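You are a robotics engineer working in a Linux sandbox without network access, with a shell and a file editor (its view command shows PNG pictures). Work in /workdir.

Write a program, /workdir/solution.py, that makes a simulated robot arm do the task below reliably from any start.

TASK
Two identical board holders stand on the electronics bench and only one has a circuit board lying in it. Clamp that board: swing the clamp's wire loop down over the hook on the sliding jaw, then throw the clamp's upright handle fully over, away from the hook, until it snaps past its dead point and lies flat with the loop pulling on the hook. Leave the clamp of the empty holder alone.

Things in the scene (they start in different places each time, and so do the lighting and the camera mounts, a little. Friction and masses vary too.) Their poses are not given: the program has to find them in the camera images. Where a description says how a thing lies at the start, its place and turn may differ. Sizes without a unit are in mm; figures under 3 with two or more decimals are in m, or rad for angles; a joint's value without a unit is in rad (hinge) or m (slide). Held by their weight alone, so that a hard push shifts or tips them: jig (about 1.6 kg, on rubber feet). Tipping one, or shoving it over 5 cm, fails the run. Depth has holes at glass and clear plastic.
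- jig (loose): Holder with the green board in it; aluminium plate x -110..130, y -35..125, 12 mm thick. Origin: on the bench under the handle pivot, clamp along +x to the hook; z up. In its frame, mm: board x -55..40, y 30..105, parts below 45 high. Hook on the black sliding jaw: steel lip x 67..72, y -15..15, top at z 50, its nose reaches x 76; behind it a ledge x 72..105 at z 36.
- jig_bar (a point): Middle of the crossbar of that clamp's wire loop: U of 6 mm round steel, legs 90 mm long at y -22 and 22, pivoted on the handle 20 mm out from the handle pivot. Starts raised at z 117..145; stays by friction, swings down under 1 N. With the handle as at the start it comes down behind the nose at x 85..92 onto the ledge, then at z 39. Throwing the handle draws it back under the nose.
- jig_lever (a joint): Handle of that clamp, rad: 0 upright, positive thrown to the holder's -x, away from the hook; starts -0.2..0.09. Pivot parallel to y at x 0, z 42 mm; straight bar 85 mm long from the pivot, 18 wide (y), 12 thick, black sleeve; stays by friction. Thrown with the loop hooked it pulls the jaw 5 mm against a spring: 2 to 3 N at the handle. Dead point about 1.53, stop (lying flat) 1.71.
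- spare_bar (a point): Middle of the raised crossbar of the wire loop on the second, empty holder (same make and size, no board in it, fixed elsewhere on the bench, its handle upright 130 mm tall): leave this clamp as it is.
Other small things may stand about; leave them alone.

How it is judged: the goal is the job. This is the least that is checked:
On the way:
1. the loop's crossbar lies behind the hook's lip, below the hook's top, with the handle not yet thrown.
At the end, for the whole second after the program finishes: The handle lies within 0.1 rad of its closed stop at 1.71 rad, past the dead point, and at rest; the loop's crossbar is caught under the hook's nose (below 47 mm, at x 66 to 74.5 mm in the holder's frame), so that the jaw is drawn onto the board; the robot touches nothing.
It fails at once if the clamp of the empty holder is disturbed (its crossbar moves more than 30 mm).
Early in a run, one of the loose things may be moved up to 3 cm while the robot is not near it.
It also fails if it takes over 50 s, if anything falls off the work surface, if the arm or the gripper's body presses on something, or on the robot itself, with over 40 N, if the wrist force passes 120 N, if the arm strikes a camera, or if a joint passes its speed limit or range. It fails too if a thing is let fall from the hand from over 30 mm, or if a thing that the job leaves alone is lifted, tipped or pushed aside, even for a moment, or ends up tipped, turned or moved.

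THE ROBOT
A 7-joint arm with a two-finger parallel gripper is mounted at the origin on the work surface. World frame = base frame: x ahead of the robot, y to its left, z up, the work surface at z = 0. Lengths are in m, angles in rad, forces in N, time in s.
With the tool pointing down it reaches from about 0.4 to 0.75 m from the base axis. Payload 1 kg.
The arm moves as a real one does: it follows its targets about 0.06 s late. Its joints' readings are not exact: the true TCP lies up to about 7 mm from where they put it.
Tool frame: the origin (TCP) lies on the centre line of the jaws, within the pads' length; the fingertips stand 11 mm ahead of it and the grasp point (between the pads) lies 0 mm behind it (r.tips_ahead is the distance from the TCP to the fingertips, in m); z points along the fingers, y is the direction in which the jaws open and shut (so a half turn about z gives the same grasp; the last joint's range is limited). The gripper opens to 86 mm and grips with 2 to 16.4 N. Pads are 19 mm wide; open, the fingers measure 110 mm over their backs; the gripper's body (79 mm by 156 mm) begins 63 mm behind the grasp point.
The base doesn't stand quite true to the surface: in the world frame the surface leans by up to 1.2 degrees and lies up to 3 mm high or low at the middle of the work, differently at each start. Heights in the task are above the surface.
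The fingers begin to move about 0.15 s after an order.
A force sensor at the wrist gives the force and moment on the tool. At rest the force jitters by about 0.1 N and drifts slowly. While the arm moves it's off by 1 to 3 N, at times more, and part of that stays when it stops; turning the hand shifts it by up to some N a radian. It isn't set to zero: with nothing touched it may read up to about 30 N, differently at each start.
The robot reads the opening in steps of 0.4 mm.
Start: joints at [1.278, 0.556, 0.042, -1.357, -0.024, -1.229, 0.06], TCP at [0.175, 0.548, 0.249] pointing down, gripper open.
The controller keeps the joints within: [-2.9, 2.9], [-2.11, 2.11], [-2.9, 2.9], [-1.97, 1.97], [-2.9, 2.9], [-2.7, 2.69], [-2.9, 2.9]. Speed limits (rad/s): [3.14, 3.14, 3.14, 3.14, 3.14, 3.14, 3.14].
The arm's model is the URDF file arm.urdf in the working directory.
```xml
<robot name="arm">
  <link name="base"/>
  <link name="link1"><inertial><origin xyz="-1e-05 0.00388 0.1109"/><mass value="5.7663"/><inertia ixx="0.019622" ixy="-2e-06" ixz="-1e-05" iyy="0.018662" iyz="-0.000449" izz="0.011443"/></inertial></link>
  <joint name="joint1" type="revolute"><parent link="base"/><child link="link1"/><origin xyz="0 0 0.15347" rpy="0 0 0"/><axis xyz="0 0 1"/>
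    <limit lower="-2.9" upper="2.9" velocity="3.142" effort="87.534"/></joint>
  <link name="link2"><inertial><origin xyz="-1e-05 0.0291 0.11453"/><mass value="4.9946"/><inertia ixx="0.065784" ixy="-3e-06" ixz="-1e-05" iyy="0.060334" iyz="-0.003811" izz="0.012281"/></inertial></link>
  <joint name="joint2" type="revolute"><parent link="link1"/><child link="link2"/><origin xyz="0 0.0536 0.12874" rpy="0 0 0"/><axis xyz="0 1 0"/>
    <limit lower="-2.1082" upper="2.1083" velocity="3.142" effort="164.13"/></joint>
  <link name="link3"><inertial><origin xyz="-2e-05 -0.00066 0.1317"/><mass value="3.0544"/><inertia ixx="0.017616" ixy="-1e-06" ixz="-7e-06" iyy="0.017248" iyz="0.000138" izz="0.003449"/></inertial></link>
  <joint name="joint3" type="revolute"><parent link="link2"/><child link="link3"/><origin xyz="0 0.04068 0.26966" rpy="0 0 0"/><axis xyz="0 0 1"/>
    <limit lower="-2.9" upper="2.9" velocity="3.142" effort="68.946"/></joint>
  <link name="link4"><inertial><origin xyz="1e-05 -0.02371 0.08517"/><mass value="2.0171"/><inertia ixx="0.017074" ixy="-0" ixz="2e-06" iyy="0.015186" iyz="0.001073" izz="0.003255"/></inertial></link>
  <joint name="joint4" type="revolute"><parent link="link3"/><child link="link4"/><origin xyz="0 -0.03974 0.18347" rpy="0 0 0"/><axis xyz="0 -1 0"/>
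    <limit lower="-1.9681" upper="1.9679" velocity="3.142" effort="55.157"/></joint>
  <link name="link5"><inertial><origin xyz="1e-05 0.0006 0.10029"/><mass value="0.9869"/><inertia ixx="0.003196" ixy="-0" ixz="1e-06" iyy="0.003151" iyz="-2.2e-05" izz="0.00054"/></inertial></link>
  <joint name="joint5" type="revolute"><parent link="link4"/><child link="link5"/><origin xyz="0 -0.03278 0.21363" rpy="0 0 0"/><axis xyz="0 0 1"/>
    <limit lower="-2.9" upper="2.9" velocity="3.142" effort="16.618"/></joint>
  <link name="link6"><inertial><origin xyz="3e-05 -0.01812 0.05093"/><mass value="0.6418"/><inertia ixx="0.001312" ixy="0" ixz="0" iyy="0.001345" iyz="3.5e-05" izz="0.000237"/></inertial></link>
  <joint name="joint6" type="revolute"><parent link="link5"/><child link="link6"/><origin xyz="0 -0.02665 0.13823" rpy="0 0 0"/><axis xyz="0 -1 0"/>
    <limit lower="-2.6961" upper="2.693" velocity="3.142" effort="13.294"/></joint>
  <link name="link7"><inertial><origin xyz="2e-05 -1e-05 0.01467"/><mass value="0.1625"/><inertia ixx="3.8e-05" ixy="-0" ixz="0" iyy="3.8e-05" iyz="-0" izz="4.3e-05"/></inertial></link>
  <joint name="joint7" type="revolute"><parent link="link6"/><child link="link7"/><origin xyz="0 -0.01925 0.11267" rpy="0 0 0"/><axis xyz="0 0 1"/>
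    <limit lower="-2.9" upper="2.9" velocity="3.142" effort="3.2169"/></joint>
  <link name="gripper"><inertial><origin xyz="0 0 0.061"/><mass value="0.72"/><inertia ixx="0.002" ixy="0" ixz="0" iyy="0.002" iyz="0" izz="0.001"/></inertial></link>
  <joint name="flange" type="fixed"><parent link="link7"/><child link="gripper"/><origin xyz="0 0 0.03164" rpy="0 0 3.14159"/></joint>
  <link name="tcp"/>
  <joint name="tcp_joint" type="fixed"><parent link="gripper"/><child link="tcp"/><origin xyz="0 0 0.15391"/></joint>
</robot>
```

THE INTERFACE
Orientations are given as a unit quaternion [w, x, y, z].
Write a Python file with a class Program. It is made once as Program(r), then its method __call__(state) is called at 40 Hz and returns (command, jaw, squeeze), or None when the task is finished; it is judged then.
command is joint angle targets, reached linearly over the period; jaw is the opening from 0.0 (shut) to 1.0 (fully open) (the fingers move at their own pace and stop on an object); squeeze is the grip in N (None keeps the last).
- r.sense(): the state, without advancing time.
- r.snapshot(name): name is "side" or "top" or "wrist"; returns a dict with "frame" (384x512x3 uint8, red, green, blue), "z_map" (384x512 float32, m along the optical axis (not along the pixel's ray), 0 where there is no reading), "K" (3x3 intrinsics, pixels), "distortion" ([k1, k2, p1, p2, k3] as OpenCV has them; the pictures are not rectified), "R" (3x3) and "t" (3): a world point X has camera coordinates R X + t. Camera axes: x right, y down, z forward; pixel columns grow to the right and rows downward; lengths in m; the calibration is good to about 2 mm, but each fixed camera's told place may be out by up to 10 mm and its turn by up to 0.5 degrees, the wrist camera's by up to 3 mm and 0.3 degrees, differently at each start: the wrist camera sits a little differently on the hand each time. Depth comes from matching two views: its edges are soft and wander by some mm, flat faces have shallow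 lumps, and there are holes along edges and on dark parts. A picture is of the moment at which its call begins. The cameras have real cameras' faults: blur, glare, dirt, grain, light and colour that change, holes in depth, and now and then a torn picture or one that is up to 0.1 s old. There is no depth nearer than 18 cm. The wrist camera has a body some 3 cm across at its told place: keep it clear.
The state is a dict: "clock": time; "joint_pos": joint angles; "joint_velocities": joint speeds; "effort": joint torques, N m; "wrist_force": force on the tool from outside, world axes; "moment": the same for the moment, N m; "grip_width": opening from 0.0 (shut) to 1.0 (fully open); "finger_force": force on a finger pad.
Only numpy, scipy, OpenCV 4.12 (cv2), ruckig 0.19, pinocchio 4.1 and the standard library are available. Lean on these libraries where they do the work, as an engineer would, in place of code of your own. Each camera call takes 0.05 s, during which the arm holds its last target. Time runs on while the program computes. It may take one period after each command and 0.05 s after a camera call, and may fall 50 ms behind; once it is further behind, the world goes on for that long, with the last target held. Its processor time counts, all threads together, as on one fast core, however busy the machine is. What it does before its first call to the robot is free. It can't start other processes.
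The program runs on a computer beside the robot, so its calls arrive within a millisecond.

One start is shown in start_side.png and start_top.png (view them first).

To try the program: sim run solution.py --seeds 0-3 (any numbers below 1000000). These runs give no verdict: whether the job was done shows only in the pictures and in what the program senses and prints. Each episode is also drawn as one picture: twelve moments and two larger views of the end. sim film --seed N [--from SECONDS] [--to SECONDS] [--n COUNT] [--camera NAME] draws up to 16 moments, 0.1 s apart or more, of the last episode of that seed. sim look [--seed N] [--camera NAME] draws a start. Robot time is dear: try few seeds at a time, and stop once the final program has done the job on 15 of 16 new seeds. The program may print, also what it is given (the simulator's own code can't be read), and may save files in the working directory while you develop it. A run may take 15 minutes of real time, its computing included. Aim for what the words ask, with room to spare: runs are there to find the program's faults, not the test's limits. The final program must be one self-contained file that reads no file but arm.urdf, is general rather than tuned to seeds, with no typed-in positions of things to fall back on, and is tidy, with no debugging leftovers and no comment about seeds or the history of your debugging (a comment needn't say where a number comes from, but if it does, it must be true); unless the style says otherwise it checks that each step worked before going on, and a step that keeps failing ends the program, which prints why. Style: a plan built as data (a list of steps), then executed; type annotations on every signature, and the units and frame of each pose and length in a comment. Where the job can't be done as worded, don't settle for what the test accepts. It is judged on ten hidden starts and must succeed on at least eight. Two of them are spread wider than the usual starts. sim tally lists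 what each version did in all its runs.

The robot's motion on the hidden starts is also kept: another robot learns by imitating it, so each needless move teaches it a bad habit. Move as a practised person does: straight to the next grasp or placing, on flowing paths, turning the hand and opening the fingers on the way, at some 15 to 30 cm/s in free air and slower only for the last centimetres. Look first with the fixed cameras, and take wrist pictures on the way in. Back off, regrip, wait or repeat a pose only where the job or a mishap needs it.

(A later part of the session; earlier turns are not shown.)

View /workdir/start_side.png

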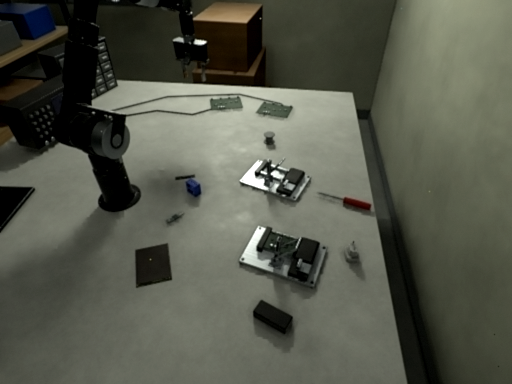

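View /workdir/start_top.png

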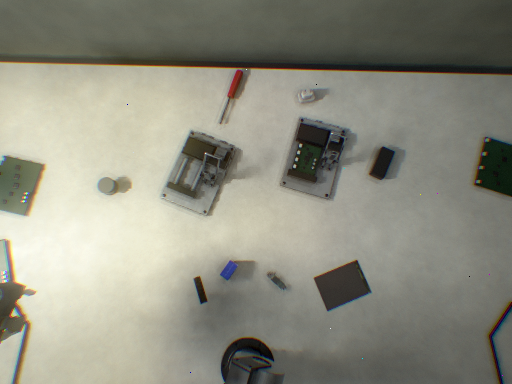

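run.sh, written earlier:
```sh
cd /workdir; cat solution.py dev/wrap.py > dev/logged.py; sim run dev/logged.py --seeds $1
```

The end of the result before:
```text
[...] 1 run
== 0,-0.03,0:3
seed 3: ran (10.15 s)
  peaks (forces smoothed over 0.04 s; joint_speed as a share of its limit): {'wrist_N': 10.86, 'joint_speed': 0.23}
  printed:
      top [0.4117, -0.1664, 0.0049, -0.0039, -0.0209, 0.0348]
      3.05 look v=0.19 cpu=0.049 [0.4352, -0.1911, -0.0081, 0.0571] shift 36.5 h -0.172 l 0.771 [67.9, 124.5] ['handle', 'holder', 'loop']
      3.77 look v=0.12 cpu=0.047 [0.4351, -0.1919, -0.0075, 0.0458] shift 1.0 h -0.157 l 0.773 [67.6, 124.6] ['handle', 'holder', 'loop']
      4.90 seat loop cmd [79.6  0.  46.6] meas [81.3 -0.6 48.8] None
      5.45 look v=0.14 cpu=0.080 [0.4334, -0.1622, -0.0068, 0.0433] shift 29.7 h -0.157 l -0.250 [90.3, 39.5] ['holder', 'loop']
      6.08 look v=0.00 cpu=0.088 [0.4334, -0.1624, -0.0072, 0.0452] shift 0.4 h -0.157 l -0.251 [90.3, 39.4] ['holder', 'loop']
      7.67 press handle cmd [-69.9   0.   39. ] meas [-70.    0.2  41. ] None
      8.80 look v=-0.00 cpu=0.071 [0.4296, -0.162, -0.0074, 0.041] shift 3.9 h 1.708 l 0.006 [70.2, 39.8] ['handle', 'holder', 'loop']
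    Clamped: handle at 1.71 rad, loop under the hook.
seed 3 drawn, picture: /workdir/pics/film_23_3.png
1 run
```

```bash
cd /workdir; cat > dev/sweep.py <<'E'
import sys; sys.path.insert(0,'/workdir')
import numpy as np,pinocchio as pin,solution as S,itertools,io,contextlib
class R: tips_ahead=.011
V=S.Vision(R()); S.Vision=lambda r:V
for x,y,yaw in itertools.product((.36,.40,.55,.68),(-.38,-.05,.3),(-.7,0,.7)):
    pose=pin.SE3(pin.rpy.rpyToMatrix(0,0,yaw),np.array([x,y,0])); V.survey=lambda:S.Sighting(pose,None)
    p=S.Program(R()); p.handle=0; p.loop=.9; p.look=lambda:None
    p.plan=[S.Step(s.name,s.path,s.speed,s.exit_speed,s.jaw,s.redo) for s in p.plan]
    q=np.array([1.278,0.556,0.042,-1.357,-0.024,-1.229,0.06]); Q=[q]; E=[]; T=[]
    with contextlib.redirect_stdout(io.StringIO()):
      while (c:=p(dict(joint_pos=q,wrist_force=np.zeros(3),grip_width=0))) is not None:
        q=c[0]; Q.append(q); h=p.arm.tip_pose(q); E.append(np.linalg.norm(h.translation-pose.act(p.tip))); T.append(np.arccos(min(1,-h.rotation[2,2])))
    Q=np.array(Q); print(x,y,yaw,f"err {max(E)*1e3:.1f} tilt {max(T):.2f} q4 {Q[:,3].min():.2f} {Q[:,3].max():.2f} q7 {abs(Q[:,6]).max():.2f} q5 {abs(Q[:,4]).max():.2f} v {abs(np.diff(Q,axis=0)).max()*40:.2f} a {abs(np.diff(Q,2,axis=0)).max()*1600:.0f} t {len(Q)/40:.1f}")
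E
python dev/sweep.py
```

```text
0.36 -0.38 -0.7 err 0.0 tilt 0.14 q4 -1.80 -1.36 q7 0.21 q5 0.18 v 0.72 a 2 t 10.0
0.36 -0.38 0 err 0.0 tilt 0.12 q4 -1.79 -1.36 q7 0.89 q5 0.14 v 0.72 a 3 t 10.0
0.36 -0.38 0.7 err 0.0 tilt 0.09 q4 -1.75 -1.36 q7 1.64 q5 0.10 v 0.75 a 3 t 10.0
0.36 -0.05 -0.7 err 0.0 tilt 0.70 q4 -1.85 -1.36 q7 0.56 q5 0.37 v 1.00 a 15 t 8.7
0.36 -0.05 0 err 0.0 tilt 0.67 q4 -1.87 -1.36 q7 0.18 q5 0.16 v 0.71 a 3 t 8.7
0.36 -0.05 0.7 err 8.6 tilt 0.70 q4 -1.95 -1.36 q7 0.58 q5 0.33 v 0.82 a 28 t 8.7
0.36 0.3 -0.7 err 3.3 tilt 0.05 q4 -1.90 -1.36 q7 1.47 q5 0.25 v 2.00 a 19 t 7.5
0.36 0.3 0 err 0.0 tilt 0.37 q4 -1.79 -1.36 q7 0.69 q5 0.26 v 1.20 a 5 t 7.5
0.36 0.3 0.7 err 0.0 tilt 0.32 q4 -1.82 -1.36 q7 0.08 q5 0.09 v 0.47 a 3 t 7.6
0.4 -0.38 -0.7 err 0.0 tilt 0.06 q4 -1.78 -1.29 q7 0.17 q5 0.18 v 0.69 a 2 t 10.0
0.4 -0.38 0 err 0.0 tilt 0.04 q4 -1.76 -1.36 q7 0.85 q5 0.14 v 0.67 a 3 t 10.0
0.4 -0.38 0.7 err 0.0 tilt 0.03 q4 -1.72 -1.36 q7 1.58 q5 0.10 v 0.67 a 3 t 10.1
0.4 -0.05 -0.7 err 0.0 tilt 0.63 q4 -1.79 -1.36 q7 0.62 q5 0.30 v 0.82 a 2 t 8.7
0.4 -0.05 0 err 0.0 tilt 0.53 q4 -1.84 -1.36 q7 0.18 q5 0.14 v 0.69 a 3 t 8.7
0.4 -0.05 0.7 err 0.0 tilt 0.70 q4 -1.84 -1.36 q7 0.69 q5 0.35 v 0.73 a 20 t 8.8
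0.4 0.3 -0.7 err 0.0 tilt 0.01 q4 -1.82 -1.36 q7 1.42 q5 0.23 v 1.96 a 7 t 7.7
0.4 0.3 0 err 0.0 tilt 0.22 q4 -1.79 -1.36 q7 0.66 q5 0.19 v 1.06 a 4 t 7.7
0.4 0.3 0.7 err 0.0 tilt 0.21 q4 -1.81 -1.36 q7 0.08 q5 0.09 v 0.45 a 3 t 7.7
0.55 -0.38 -0.7 err 0.0 tilt 0.00 q4 -1.55 -0.73 q7 0.25 q5 0.18 v 0.66 a 3 t 10.2
0.55 -0.38 0 err 0.0 tilt 0.00 q4 -1.56 -0.82 q7 0.69 q5 0.13 v 0.58 a 2 t 10.2
0.55 -0.38 0.7 err 0.0 tilt 0.00 q4 -1.58 -1.02 q7 1.39 q5 0.08 v 0.55 a 3 t 10.2
0.55 -0.05 -0.7 err 0.0 tilt 0.04 q4 -1.76 -1.33 q7 0.69 q5 0.20 v 0.66 a 2 t 9.0
0.55 -0.05 0 err 0.0 tilt 0.06 q4 -1.78 -1.30 q7 0.15 q5 0.14 v 0.60 a 2 t 9.0
0.55 -0.05 0.7 err 0.0 tilt 0.03 q4 -1.76 -1.36 q7 0.87 q5 0.09 v 0.57 a 3 t 9.1
0.55 0.3 -0.7 err 0.0 tilt 0.00 q4 -1.42 -1.11 q7 1.29 q5 0.20 v 1.42 a 4 t 8.1
0.55 0.3 0 err 0.0 tilt 0.00 q4 -1.56 -1.01 q7 0.55 q5 0.13 v 0.74 a 2 t 8.1
0.55 0.3 0.7 err 0.0 tilt 0.00 q4 -1.59 -1.00 q7 0.24 q5 0.08 v 0.60 a 3 t 8.1
0.68 -0.38 -0.7 err 54.5 tilt 0.08 q4 -1.48 0.75 q7 0.36 q5 1.75 v 2.00 a 160 t 10.3
0.68 -0.38 0 err 50.5 tilt 0.06 q4 -1.49 0.72 q7 0.94 q5 1.74 v 2.00 a 160 t 10.3
0.68 -0.38 0.7 err 4.7 tilt 0.00 q4 -1.50 -0.08 q7 1.21 q5 1.00 v 2.00 a 64 t 10.4
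0.68 -0.05 -0.7 err 0.0 tilt 0.00 q4 -1.38 -0.72 q7 0.72 q5 0.18 v 0.62 a 3 t 9.3
0.68 -0.05 0 err 0.0 tilt 0.00 q4 -1.39 -0.64 q7 0.12 q5 0.11 v 0.69 a 3 t 9.3
0.68 -0.05 0.7 err 0.0 tilt 0.00 q4 -1.39 -0.79 q7 0.85 q5 0.06 v 0.56 a 2 t 9.3
0.68 0.3 -0.7 err 0.0 tilt 0.00 q4 -1.36 -0.42 q7 1.20 q5 0.14 v 1.16 a 3 t 8.5
0.68 0.3 0 err 23.8 tilt 0.04 q4 -1.36 -0.06 q7 0.63 q5 1.19 v 2.00 a 71 t 8.5
0.68 0.3 0.7 err 30.7 tilt 0.06 q4 -1.36 1.01 q7 0.62 q5 1.46 v 2.00 a 45 t 8.5
```

```bash
cd /workdir; sh dev/run.sh 20-25 | grep -v drawn
```

```bash
cd /workdir; sed -n '1,90p;330,560p' solution.py
```

```text
seed 20: ran (10.5 s)
  peaks (forces smoothed over 0.04 s; joint_speed as a share of its limit): {'wrist_N': 10.71, 'joint_speed': 0.19}
  printed:
      top [0.5147, -0.2998, 0.0147, -0.0382, -0.0103, 0.0162]
      3.62 look v=0.20 cpu=0.074 [0.5154, -0.3091, 0.0021, 0.0183] shift 15.8 h -0.082 l 0.896 [57.9, 132.2] ['handle', 'holder', 'loop']
      4.30 look v=0.12 cpu=0.069 [0.5152, -0.3096, 0.0024, 0.011] shift 0.6 h -0.098 l 0.912 [57.1, 133.0] ['handle', 'holder', 'loop']
      5.78 seat loop cmd [76.8  0.  40. ] meas [79.3  1.2 42.6] None
      6.38 look v=0.14 cpu=0.084 [0.5148, -0.31, 0.0024, 0.011] shift 0.5 h -0.098 l -0.255 [89.0, 39.2] ['holder', 'loop']
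      8.03 press handle cmd [-69.7   0.   35.2] meas [-69.6  -0.1  37.5] None
      9.15 look v=-0.00 cpu=0.051 [0.5112, -0.3097, 0.0024, 0.0101] shift 3.6 h 1.712 l 0.006 [70.2, 39.7] ['handle', 'holder', 'loop']
    Clamped: handle at 1.71 rad, loop under the hook.
seed 21: ran (9.25 s)
  peaks (forces smoothed over 0.04 s; joint_speed as a share of its limit): {'wrist_N': 10.16, 'joint_speed': 0.19}
  printed:
      top [0.5584, 0.0987, 0.0123, -0.0064, 0.0075, -0.2231]
      2.42 look v=0.20 cpu=0.055 [0.5653, 0.0682, -0.0016, -0.2405] shift 34.1 h -0.027 l 0.900 [56.5, 132.5] ['handle', 'holder', 'loop']
      3.10 look v=0.11 cpu=0.079 [0.5655, 0.0679, -0.0015, -0.246] shift 0.4 h -0.025 l 0.916 [55.3, 133.4] ['handle', 'holder', 'loop']
      4.55 seat loop cmd [75.5  0.  40.4] meas [76.9 -0.1 43.1] None
      5.17 look v=0.14 cpu=0.075 [0.5652, 0.0678, -0.0014, -0.2474] shift 0.3 h -0.025 l -0.256 [87.6, 39.2] ['holder', 'loop']
      6.78 press handle cmd [-69.7   0.   35.7] meas [-70.    0.9  37.6] None
      7.90 look v=-0.00 cpu=0.046 [0.5616, 0.0691, -0.0013, -0.2507] shift 3.9 h 1.707 l 0.003 [70.2, 39.6] ['handle', 'holder', 'loop']
    Clamped: handle at 1.71 rad, loop under the hook.
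seed 22: ran (10.45 s)
  peaks (forces smoothed over 0.04 s; joint_speed as a share of its limit): {'wrist_N': 8.87, 'joint_speed': 0.19}
  printed:
      top [0.6164, -0.1599, 0.0047, -0.0046, 0.0052, 0.0621]
      3.35 look v=0.19 cpu=0.092 [0.618, -0.1484, -0.008, 0.099] shift 17.1 h -0.052 l 0.924 [55.3, 133.8] ['handle', 'holder', 'loop']
      4.00 look v=0.11 cpu=0.045 [0.6355, -0.1594, -0.0077, 0.0938] shift 20.7 h -0.038 l 0.951 [53.0, 135.3] ['handle', 'holder', 'loop']
      4.53 look v=0.00 cpu=0.082 [0.6352, -0.1596, -0.0076, 0.0931] shift 0.4 h -0.034 l 0.942 [53.6, 134.8] ['handle', 'holder', 'loop']
      5.88 seat loop cmd [76.5  0.  43.5] meas [78.4 -0.1 47. ] None
      6.47 look v=0.14 cpu=0.074 [0.6347, -0.1598, -0.0073, 0.0925] shift 0.6 h -0.034 l -0.253 [87.8, 39.5] ['holder', 'loop']
      7.97 press handle cmd [-69.9   0.   38.3] meas [-69.8  -1.   40.9] None
      9.10 look v=-0.00 cpu=0.049 [0.6317, -0.1596, -0.0076, 0.0899] shift 3.0 h 1.704 l 0.004 [70.2, 39.7] ['handle', 'holder', 'loop']
    Clamped: handle at 1.70 rad, loop under the hook.
seed 23: ran (9.27 s)
  peaks (forces smoothed over 0.04 s; joint_speed as a share of its limit): {'wrist_N': 10.0, 'joint_speed': 0.24}
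  printed:
      top [0.5949, 0.2237, 0.0015, -0.0074, -0.0161, -0.2495]
      2.20 look v=0.19 cpu=0.060 [0.5982, 0.2126, 0.0014, -0.2273] shift 11.5 h -0.082 l 0.870 [59.7, 130.7] ['handle', 'holder', 'loop']
      2.88 look v=0.11 cpu=0.049 [0.599, 0.2123, 0.0014, -0.2332] shift 0.8 h -0.087 l 0.875 [59.4, 131.0] ['handle', 'holder', 'loop']
      4.40 seat loop cmd [76.1  0.  38.3] meas [77.4  0.1 41.1] None
      5.00 look v=0.14 cpu=0.050 [0.5992, 0.212, 0.0015, -0.2343] shift 0.4 h -0.087 l -0.257 [88.8, 39.0] ['holder', 'loop']
      6.78 press handle cmd [-69.3   0.   32.1] meas [-69.9   0.6  34.1] None
      7.92 look v=-0.00 cpu=0.083 [0.5951, 0.2129, 0.0015, -0.2347] shift 4.1 h 1.716 l 0.033 [70.2, 42.1] ['handle', 'holder', 'loop']
    Clamped: handle at 1.72 rad, loop under the hook.
seed 24: ran (9.67 s)
  peaks (forces smoothed over 0.04 s; joint_speed as a share of its limit): {'wrist_N': 10.99, 'joint_speed': 0.2}
  printed:
      top [0.5359, -0.0867, 0.0009, 0.0109, -0.0087, 0.0151]
      2.95 look v=0.20 cpu=0.056 [0.535, -0.1197, -0.0046, 0.009] shift 33.5 h 0.010 l 1.014 [47.4, 138.4] ['handle', 'holder', 'loop']
      3.58 look v=0.11 cpu=0.069 [0.5354, -0.1202, -0.0047, 0.0043] shift 0.7 h 0.009 l 1.031 [46.1, 139.2] ['handle', 'holder', 'loop']
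      5.08 seat loop cmd [74.9  0.  40.9] meas [76.5 -0.3 43.4] None
      5.70 look v=0.14 cpu=0.046 [0.5349, -0.1205, -0.0048, 0.0032] shift 0.6 h 0.009 l -0.258 [86.8, 39.0] ['holder', 'loop']
      7.20 press handle cmd [-69.9   0.   38.3] meas [-70.2  -0.5  40.3] None
      8.32 look v=-0.00 cpu=0.071 [0.531, -0.1196, -0.0043, -0.0004] shift 4.0 h 1.723 l 0.008 [70.2, 39.7] ['handle', 'holder', 'loop']
    Clamped: handle at 1.72 rad, loop under the hook.
seed 25: ran (8.97 s)
  peaks (forces smoothed over 0.04 s; joint_speed as a share of its limit): {'wrist_N': 10.03, 'joint_speed': 0.2}
  printed:
      top [0.4749, 0.0977, -0.0047, -0.0207, 0.009, -0.0657]
      2.25 look v=0.19 cpu=0.106 [0.4785, 0.1052, -0.0015, -0.0795] shift 8.9 h -0.140 l 0.846 [62.5, 129.2] ['handle', 'holder', 'loop']
      2.92 look v=0.12 cpu=0.081 [0.4789, 0.1043, -0.0015, -0.078] shift 1.0 h -0.151 l 0.862 [61.6, 130.1] ['handle', 'holder', 'loop']
      4.30 seat loop cmd [78.5  0.  42. ] meas [80.   0.4 44.4] None
      4.88 look v=0.14 cpu=0.088 [0.4784, 0.1042, -0.0015, -0.0807] shift 0.5 h -0.151 l -0.254 [90.1, 39.2] ['holder', 'loop']
      6.50 press handle cmd [-69.9   0.   38.3] meas [-70.1   0.8  40.2] None
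      7.62 look v=-0.00 cpu=0.084 [0.4904, 0.0922, -0.0017, -0.0856] shift 16.9 h 1.711 l 0.007 [70.2, 39.8] ['handle', 'holder', 'loop']
    Clamped: handle at 1.71 rad, loop under the hook.
6 run
```

```text
"""Clamp the circuit board in its holder.

The half-open fingertips sweep the wire loop down by its two legs, one on each side of the hook.
They shut on the way back and push the handle over along its arc. Both strokes end by touch, and
the wrist camera confirms the state of the clamp before the next stroke begins.

Units are m, rad, s and N. "World" is the robot's base frame. "Holder" has its origin on the bench
under the handle pivot, x toward the hook and z up. "Tip" is the point midway between the ends of
the fingers. Angles in the clamp's plane (holder x-z) are elevations, measured from +x toward +z,
except the handle's own angle, which is 0 upright and positive away from the hook.
"""
from __future__ import annotations

from collections.abc import Callable, Generator
from dataclasses import dataclass
from typing import Any

import cv2
import numpy as np
import pinocchio as pin
import ruckig
from scipy import fft, interpolate, ndimage

Array = np.ndarray
Command = tuple[Array, float, float]  # joint targets (rad), jaw (0..1), squeeze (N)
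Motion = Generator[Command, None, str | None]  # yields commands; returns a fault, or None

# The holder: lengths in m, holder frame.
BLOCKS = (  # x from, x to, y from, y to, top; a later block covers an earlier one
    (-0.110, 0.130, -0.035, 0.125, 0.012),  # plate
    (-0.073, -0.055, 0.020, 0.115, 0.036),  # fixed jaw
    (-0.055, 0.040, 0.030, 0.105, 0.031),  # board
    (0.045, 0.105, -0.030, 0.116, 0.030),  # sliding jaw
    (0.050, 0.100, 0.025, 0.115, 0.036),  # its cap
    (0.072, 0.105, -0.016, 0.016, 0.036),  # ledge
    (0.067, 0.076, -0.015, 0.015, 0.050),  # hook
)
BAY = (-0.045, 0.030, 0.040, 0.095)  # x and y range of the middle of the board
BAY_FILLED = 0.023  # the bay's surface lies higher than this only with a board in it
HANDLE_PIVOT = np.array([0.0, 0.0, 0.042])
HANDLE_LENGTH = 0.085
HANDLE_HALF = 0.006  # half its thickness
HANDLE_STOP = 1.71  # rad
CRANK = 0.020  # from the handle's pivot to the loop's
LOOP_LENGTH = 0.090
LEG_Y = 0.022
WIRE_RADIUS = 0.003
BAR_SEATED = 0.039  # height of the crossbar on the ledge
BAR_HOOKED = 0.045  # a crossbar lower than this passes under the nose
NOSE_X = 0.076

# The strokes: lengths in m, holder frame.
GATE = np.array([-0.008, 0.0, 0.195])  # tip, clear above the raised loop
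PARK = np.array([-0.010, 0.0, 0.180])  # tip, with handle and hook both in the wrist camera's view
SWING_RADIUS = 0.078  # tip about the loop's pivot
THROW_RADIUS = 0.070  # tip about the handle's pivot
LEAD = 0.010  # gap between finger and part where the tip joins an arc
CREEP = 0.005  # the slow, touch-guarded end of a stroke begins this far before the expected stop
OVERRUN = 0.014  # and gives up this far beyond it
UP = np.array([0.0, 0.0, 1.0])
GATE_HEADING = np.array([0.28, 0.0, -0.96])  # direction of travel through the gate
IN_LINE = 0.006  # largest disagreement about the holder's place with which a stroke may begin

# The robot.
PERIOD = 0.025  # s
TIP_HALF = 0.0095  # m, half a finger's width, along tool x
JAW_ON_LEGS = 0.040 / 0.086  # opening that puts one fingertip on each leg of the loop
SQUEEZE = 12.0  # N
SHOULDER = np.array([0.0, 0.0, 0.282])  # m, world
WRIST_TO_TIP = 0.309  # m
FOLDED = 0.50  # m, least shoulder-to-wrist distance: keeps the elbow off its limit
JOINT_SPEED = 2.0  # rad/s
JOINT_MARGIN = 0.02  # rad
ACCELERATION = 0.7  # m/s^2
JERK = 8.0  # m/s^3
TOUCH = 4.0  # N, rise in upward force that ends a guarded move
CRASH = 25.0  # N, change in force that ends any move
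TRIES = 3


# ---------------------------------------------------------------- the clamp's geometry

def radial(elevation: float | Array) -> Array:
    """Unit vector(s) in the clamp's plane, holder frame."""
    return np.stack([np.cos(elevation), np.zeros_like(elevation), np.sin(elevation)], axis=-1)


def loop_pivot(handle: float) -> Array:
    """Where the loop is hinged (m, holder frame) at a handle angle."""
    return HANDLE_PIVOT + CRANK * radial(np.pi / 2 + handle)


class Glide:
    """Jerk-limited motion of a few coordinates toward a target that may change on the way."""

    def __init__(self, start: Array, speed: Array, acceleration: Array, jerk: Array) -> None:
        self.generator = ruckig.Ruckig(len(start), PERIOD)
        self.input = ruckig.InputParameter(len(start))
        self.output = ruckig.OutputParameter(len(start))
        self.input.current_position = self.input.target_position = list(start)
        self.input.max_velocity = list(speed)
        self.input.max_acceleration = list(acceleration)
        self.input.max_jerk = list(jerk)
        self.arrived = False

    def advance(self) -> Array:
        """The coordinates one period later."""
        self.arrived = self.generator.update(self.input, self.output) == ruckig.Result.Finished
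        self.output.pass_to_input(self.input)
        return np.array(self.output.new_position)


def bezier(*controls: Array) -> Array:
    """Points along the Bezier curve with these control points (m, their frame)."""
    return interpolate.BPoly(np.array(controls)[:, None], [0.0, 1.0])(np.linspace(0.0, 1.0, 200))


def arc(start: Array, centre: Array, radius: float, end: float) -> Array:
    """Points (m, holder frame) from start around a centre, in the clamp's plane, to a radius and elevation."""
    x, _, z = start - centre
    radii = np.linspace(np.hypot(x, z), radius, 100)[:, None]
    return centre + radii * radial(np.linspace(np.unwrap([end, np.arctan2(z, x)])[1], end, 100))


def pose_vector(pose: pin.SE3, yaw_near: float) -> Array:
    """x, y, z (m), roll, pitch, yaw (rad) of a pose, the yaw within half a turn of yaw_near."""
    roll, pitch, yaw = pin.rpy.matrixToRpy(pose.rotation)
    return np.r_[pose.translation, roll, pitch, np.unwrap([yaw_near, yaw])[1]]


# ---------------------------------------------------------------- the job

@dataclass(frozen=True)
class Step:
    """One stretch of the tip's path."""
    name: str
    path: Callable[[], Array]  # points in m, holder frame; worked out when the step begins
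    speed: float  # m/s
    exit_speed: float  # m/s, carried into the next step
    jaw: float  # opening, 0..1
    redo: str  # the step to go back to if this one fails
    touch: bool = False  # must end by meeting something
    look: float | None = None  # take a wrist picture this far (m) before the path's end
    check: Callable[[], str | None] = lambda: None  # says what is wrong, if anything


class Program:
    def __init__(self, r: Any) -> None:
        self.vision = Vision(r)
        self.arm = Arm(r.tips_ahead)
        self.plan = [
            Step("reach", self.path_to_gate, 0.28, 0.12, JAW_ON_LEGS, redo="reach",
                 look=0.025, check=self.check_open),
            Step("get behind loop", self.path_to_loop, 0.15, 0.08, JAW_ON_LEGS, redo="reach",
                 look=0.010, check=self.check_in_line),
            Step("swing loop", self.path_swing, 0.15, 0.025, JAW_ON_LEGS, redo="reach"),
            Step("seat loop", self.path_seat, 0.025, 0.0, JAW_ON_LEGS, redo="reach", touch=True),
            Step("go to handle", self.path_to_handle, 0.16, 0.08, 0.0, redo="reach",
                 look=0.015, check=self.check_hooked),
            Step("throw handle", self.path_throw, 0.15, 0.025, 0.0, redo="go to handle"),
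            Step("press handle", self.path_press, 0.025, 0.0, 0.0, redo="go to handle", touch=True),
            Step("withdraw", self.path_to_park, 0.22, 0.0, 0.0, redo="go to handle",
                 look=0.0, check=self.check_clamped),
        ]
        self.state: dict[str, Any] = {}
        self.holder = pin.SE3.Identity()  # best estimate of the holder frame in the world, m
        self.handle = 0.0  # rad, as last seen
        self.loop = 0.0  # rad, elevation as last seen
        self.seen: set[str] = set()  # which of holder, handle and loop the last wrist picture showed
        self.shift = 0.0  # m, how far that picture moved the estimate of the holder
        self.tip = np.zeros(3)  # m, holder frame, as commanded
        self.turn = 0.0  # rad, commanded yaw of the hand from the holder's
        self.speed = 0.0  # m/s, along the path
        self.jaw = JAW_ON_LEGS
        self.free_force = np.zeros(3)  # N, world: the sensor's reading with nothing touched
        self.frame: Glide | None = None  # the holder pose that commands use; it glides to the estimate
        self.commands = self.run()

    def __call__(self, state: dict[str, Any]) -> Command | None:
        self.state = state
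        return next(self.commands, None)

    # Paths: tip positions in m, holder frame.

    def path_to_gate(self) -> Array:
        """Around the robot's base to above the loop; from among the clamp's parts, upward first."""
        if np.linalg.norm(self.tip[:2]) < 0.15:
            return bezier(self.tip, np.r_[self.tip[:2], GATE[2] + 0.04], GATE - 0.04 * GATE_HEADING, GATE)
        ends = np.array([self.holder.act(self.tip), self.holder.act(GATE)])
        middle = ends.mean(axis=0)
        middle[:2] *= 1.1 * np.linalg.norm(ends[:, :2], axis=1).mean() / np.linalg.norm(middle[:2])
        middle[2] = ends[0, 2]
        return bezier(self.tip, self.holder.actInv(middle), GATE - 0.07 * GATE_HEADING, GATE)

    def loop_contact(self, loop: float) -> float:
        """The tip's elevation about the loop's pivot as it touches the legs at their elevation."""
        return loop + (WIRE_RADIUS + TIP_HALF * abs(np.sin(loop))) / SWING_RADIUS

    def seat_elevation(self) -> float:
        """The tip's elevation about the loop's pivot with the crossbar down on the ledge."""
        return self.loop_contact(np.arcsin((BAR_SEATED - loop_pivot(self.handle)[2]) / LOOP_LENGTH))

    def path_to_loop(self) -> Array:
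        """Down behind the crossbar and onto the loop's arc, just short of the legs."""
        start = max(self.loop_contact(self.loop) + LEAD / SWING_RADIUS, 0.8)
        entry = loop_pivot(self.handle) + SWING_RADIUS * radial(start)
        return bezier(self.tip, self.tip + 0.025 * GATE_HEADING, entry - 0.015 * radial(start - np.pi / 2), entry)

    def path_swing(self) -> Array:
        """Around the loop's pivot to just short of the ledge."""
        end = self.seat_elevation() + CREEP / SWING_RADIUS
        return arc(self.tip, loop_pivot(self.handle), SWING_RADIUS, end)

    def path_seat(self) -> Array:
        """On down until the crossbar meets the ledge."""
        end = self.seat_elevation() - OVERRUN / SWING_RADIUS
        return arc(self.tip, loop_pivot(self.handle), SWING_RADIUS, end)

    def handle_contact(self, handle: float) -> float:
        """The tip's elevation about the handle's pivot as it touches the handle at its angle."""
        tip = self.holder.act(HANDLE_PIVOT + THROW_RADIUS * radial(np.pi / 2 + handle))
        tilt = hand_tilt(tip, pin.rpy.matrixToRpy(self.holder.rotation)[2])
        return np.pi / 2 + handle - (HANDLE_HALF + TIP_HALF * abs(np.cos(handle + tilt))) / THROW_RADIUS

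    def path_to_handle(self) -> Array:
        """Up off the loop and onto the handle's arc, just short of the handle."""
        start = self.handle_contact(min(self.handle, 1.2)) - LEAD / THROW_RADIUS
        entry = HANDLE_PIVOT + THROW_RADIUS * radial(start)
        return bezier(self.tip, self.tip + 0.03 * UP, entry - 0.025 * radial(start + np.pi / 2), entry)

    def path_throw(self) -> Array:
        """Around the handle's pivot, over the dead point, to just short of the stop."""
        end = self.handle_contact(HANDLE_STOP) - CREEP / THROW_RADIUS
        return arc(self.tip, HANDLE_PIVOT, THROW_RADIUS, end)

    def path_press(self) -> Array:
        """On down until the handle meets its stop."""
        end = self.handle_contact(HANDLE_STOP) + OVERRUN / THROW_RADIUS
        return arc(self.tip, HANDLE_PIVOT, THROW_RADIUS, end)

    def path_to_park(self) -> Array:
        """Up off the handle, to where the whole clamp is in view."""
        return bezier(self.tip, self.tip + 0.05 * UP, PARK)

    # Checks: each returns what is wrong, or None.

    def bar(self) -> Array:
        """Middle of the crossbar as last seen, m, holder frame."""
        return loop_pivot(self.handle) + LOOP_LENGTH * radial(self.loop)

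    def check_seen(self, *parts: str) -> str | None:
        missing = [part for part in ("holder", *parts) if part not in self.seen]
        return f"the wrist camera cannot make out the {missing[0]}" if missing else None

    def check_open(self) -> str | None:
        if fault := self.check_seen("handle", "loop"):
            return fault
        return "the handle is thrown too far for the loop to reach over the hook" if self.handle > 0.4 else None

    def check_in_line(self) -> str | None:
        """Two pictures must agree: the holder may have been moved, or a picture be stale or torn."""
        if fault := self.check_seen():
            return fault
        behind = np.linalg.norm(self.holder.translation - self.frame.input.current_position[:3])
        return "the holder is not where the hand expects it" if max(self.shift, behind) > IN_LINE else None

    def check_hooked(self) -> str | None:
        if fault := self.check_in_line() or self.check_seen("loop"):
            return fault
        if self.bar()[2] > BAR_HOOKED:
            return "the loop is not down behind the hook"
        return "the fingers have not shut" if self.state["grip_width"] > 0.2 else None

    def check_clamped(self) -> str | None:
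        if fault := self.check_seen("handle", "loop"):
            return fault
        if self.handle < HANDLE_STOP - 0.07:
            return "the handle is not lying flat"
        x, _, z = self.bar()
        return "the loop is not caught under the hook" if z > BAR_HOOKED or x > NOSE_X else None

    # Execution.

    def look(self) -> None:
        """Take a wrist picture and adopt what it shows."""
        self.seen = set()
        holder = self.vision.inspect(self.holder)
        if holder is None:
            return
        self.seen.add("holder")
        self.shift = float(np.linalg.norm(holder.pose.translation - self.holder.translation))
        self.holder = holder.pose
        self.frame.input.target_position = list(pose_vector(self.holder, self.frame.input.target_position[5]))
        if (handle := handle_angle(holder.points)) is not None:
            self.handle = handle
            self.seen.add("handle")
        if (loop := loop_angle(holder.points, self.handle)) is not None:
            self.loop = loop
            self.seen.add("loop")

    def command(self) -> Command:
        """The command that takes the tip to self.tip."""
        frame = self.frame.advance()
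        tip = frame[:3] + pin.rpy.rpyToMatrix(frame[3:]) @ self.tip
        return self.arm.follow(tip, frame[5] + self.turn), self.jaw, SQUEEZE

    def travel(self, step: Step) -> Motion:
        """Follow the step's path, taking its picture on the way and feeling for contact."""
        points = step.path()
        along = np.r_[0.0, np.linalg.norm(np.diff(points, axis=0), axis=1).cumsum()]
        path, length = interpolate.make_interp_spline(along, points, k=1), along[-1]
        progress = Glide([0.0], [step.speed], [ACCELERATION], [JERK])
        progress.input.current_velocity = [self.speed]
        progress.input.target_position, progress.input.target_velocity = [length], [step.exit_speed]
        look, turn, first_force = step.look, self.turn, self.state["wrist_force"]
        while not progress.arrived:
            done = progress.advance()[0]
            self.tip, self.speed = path(done), progress.output.new_velocity[0]
            self.turn = turn * (1 + np.cos(np.pi * min(done / (0.9 * length), 1.0))) / 2
            if done > 0.005:  # clear of what the last step pressed on
                self.jaw = step.jaw
```

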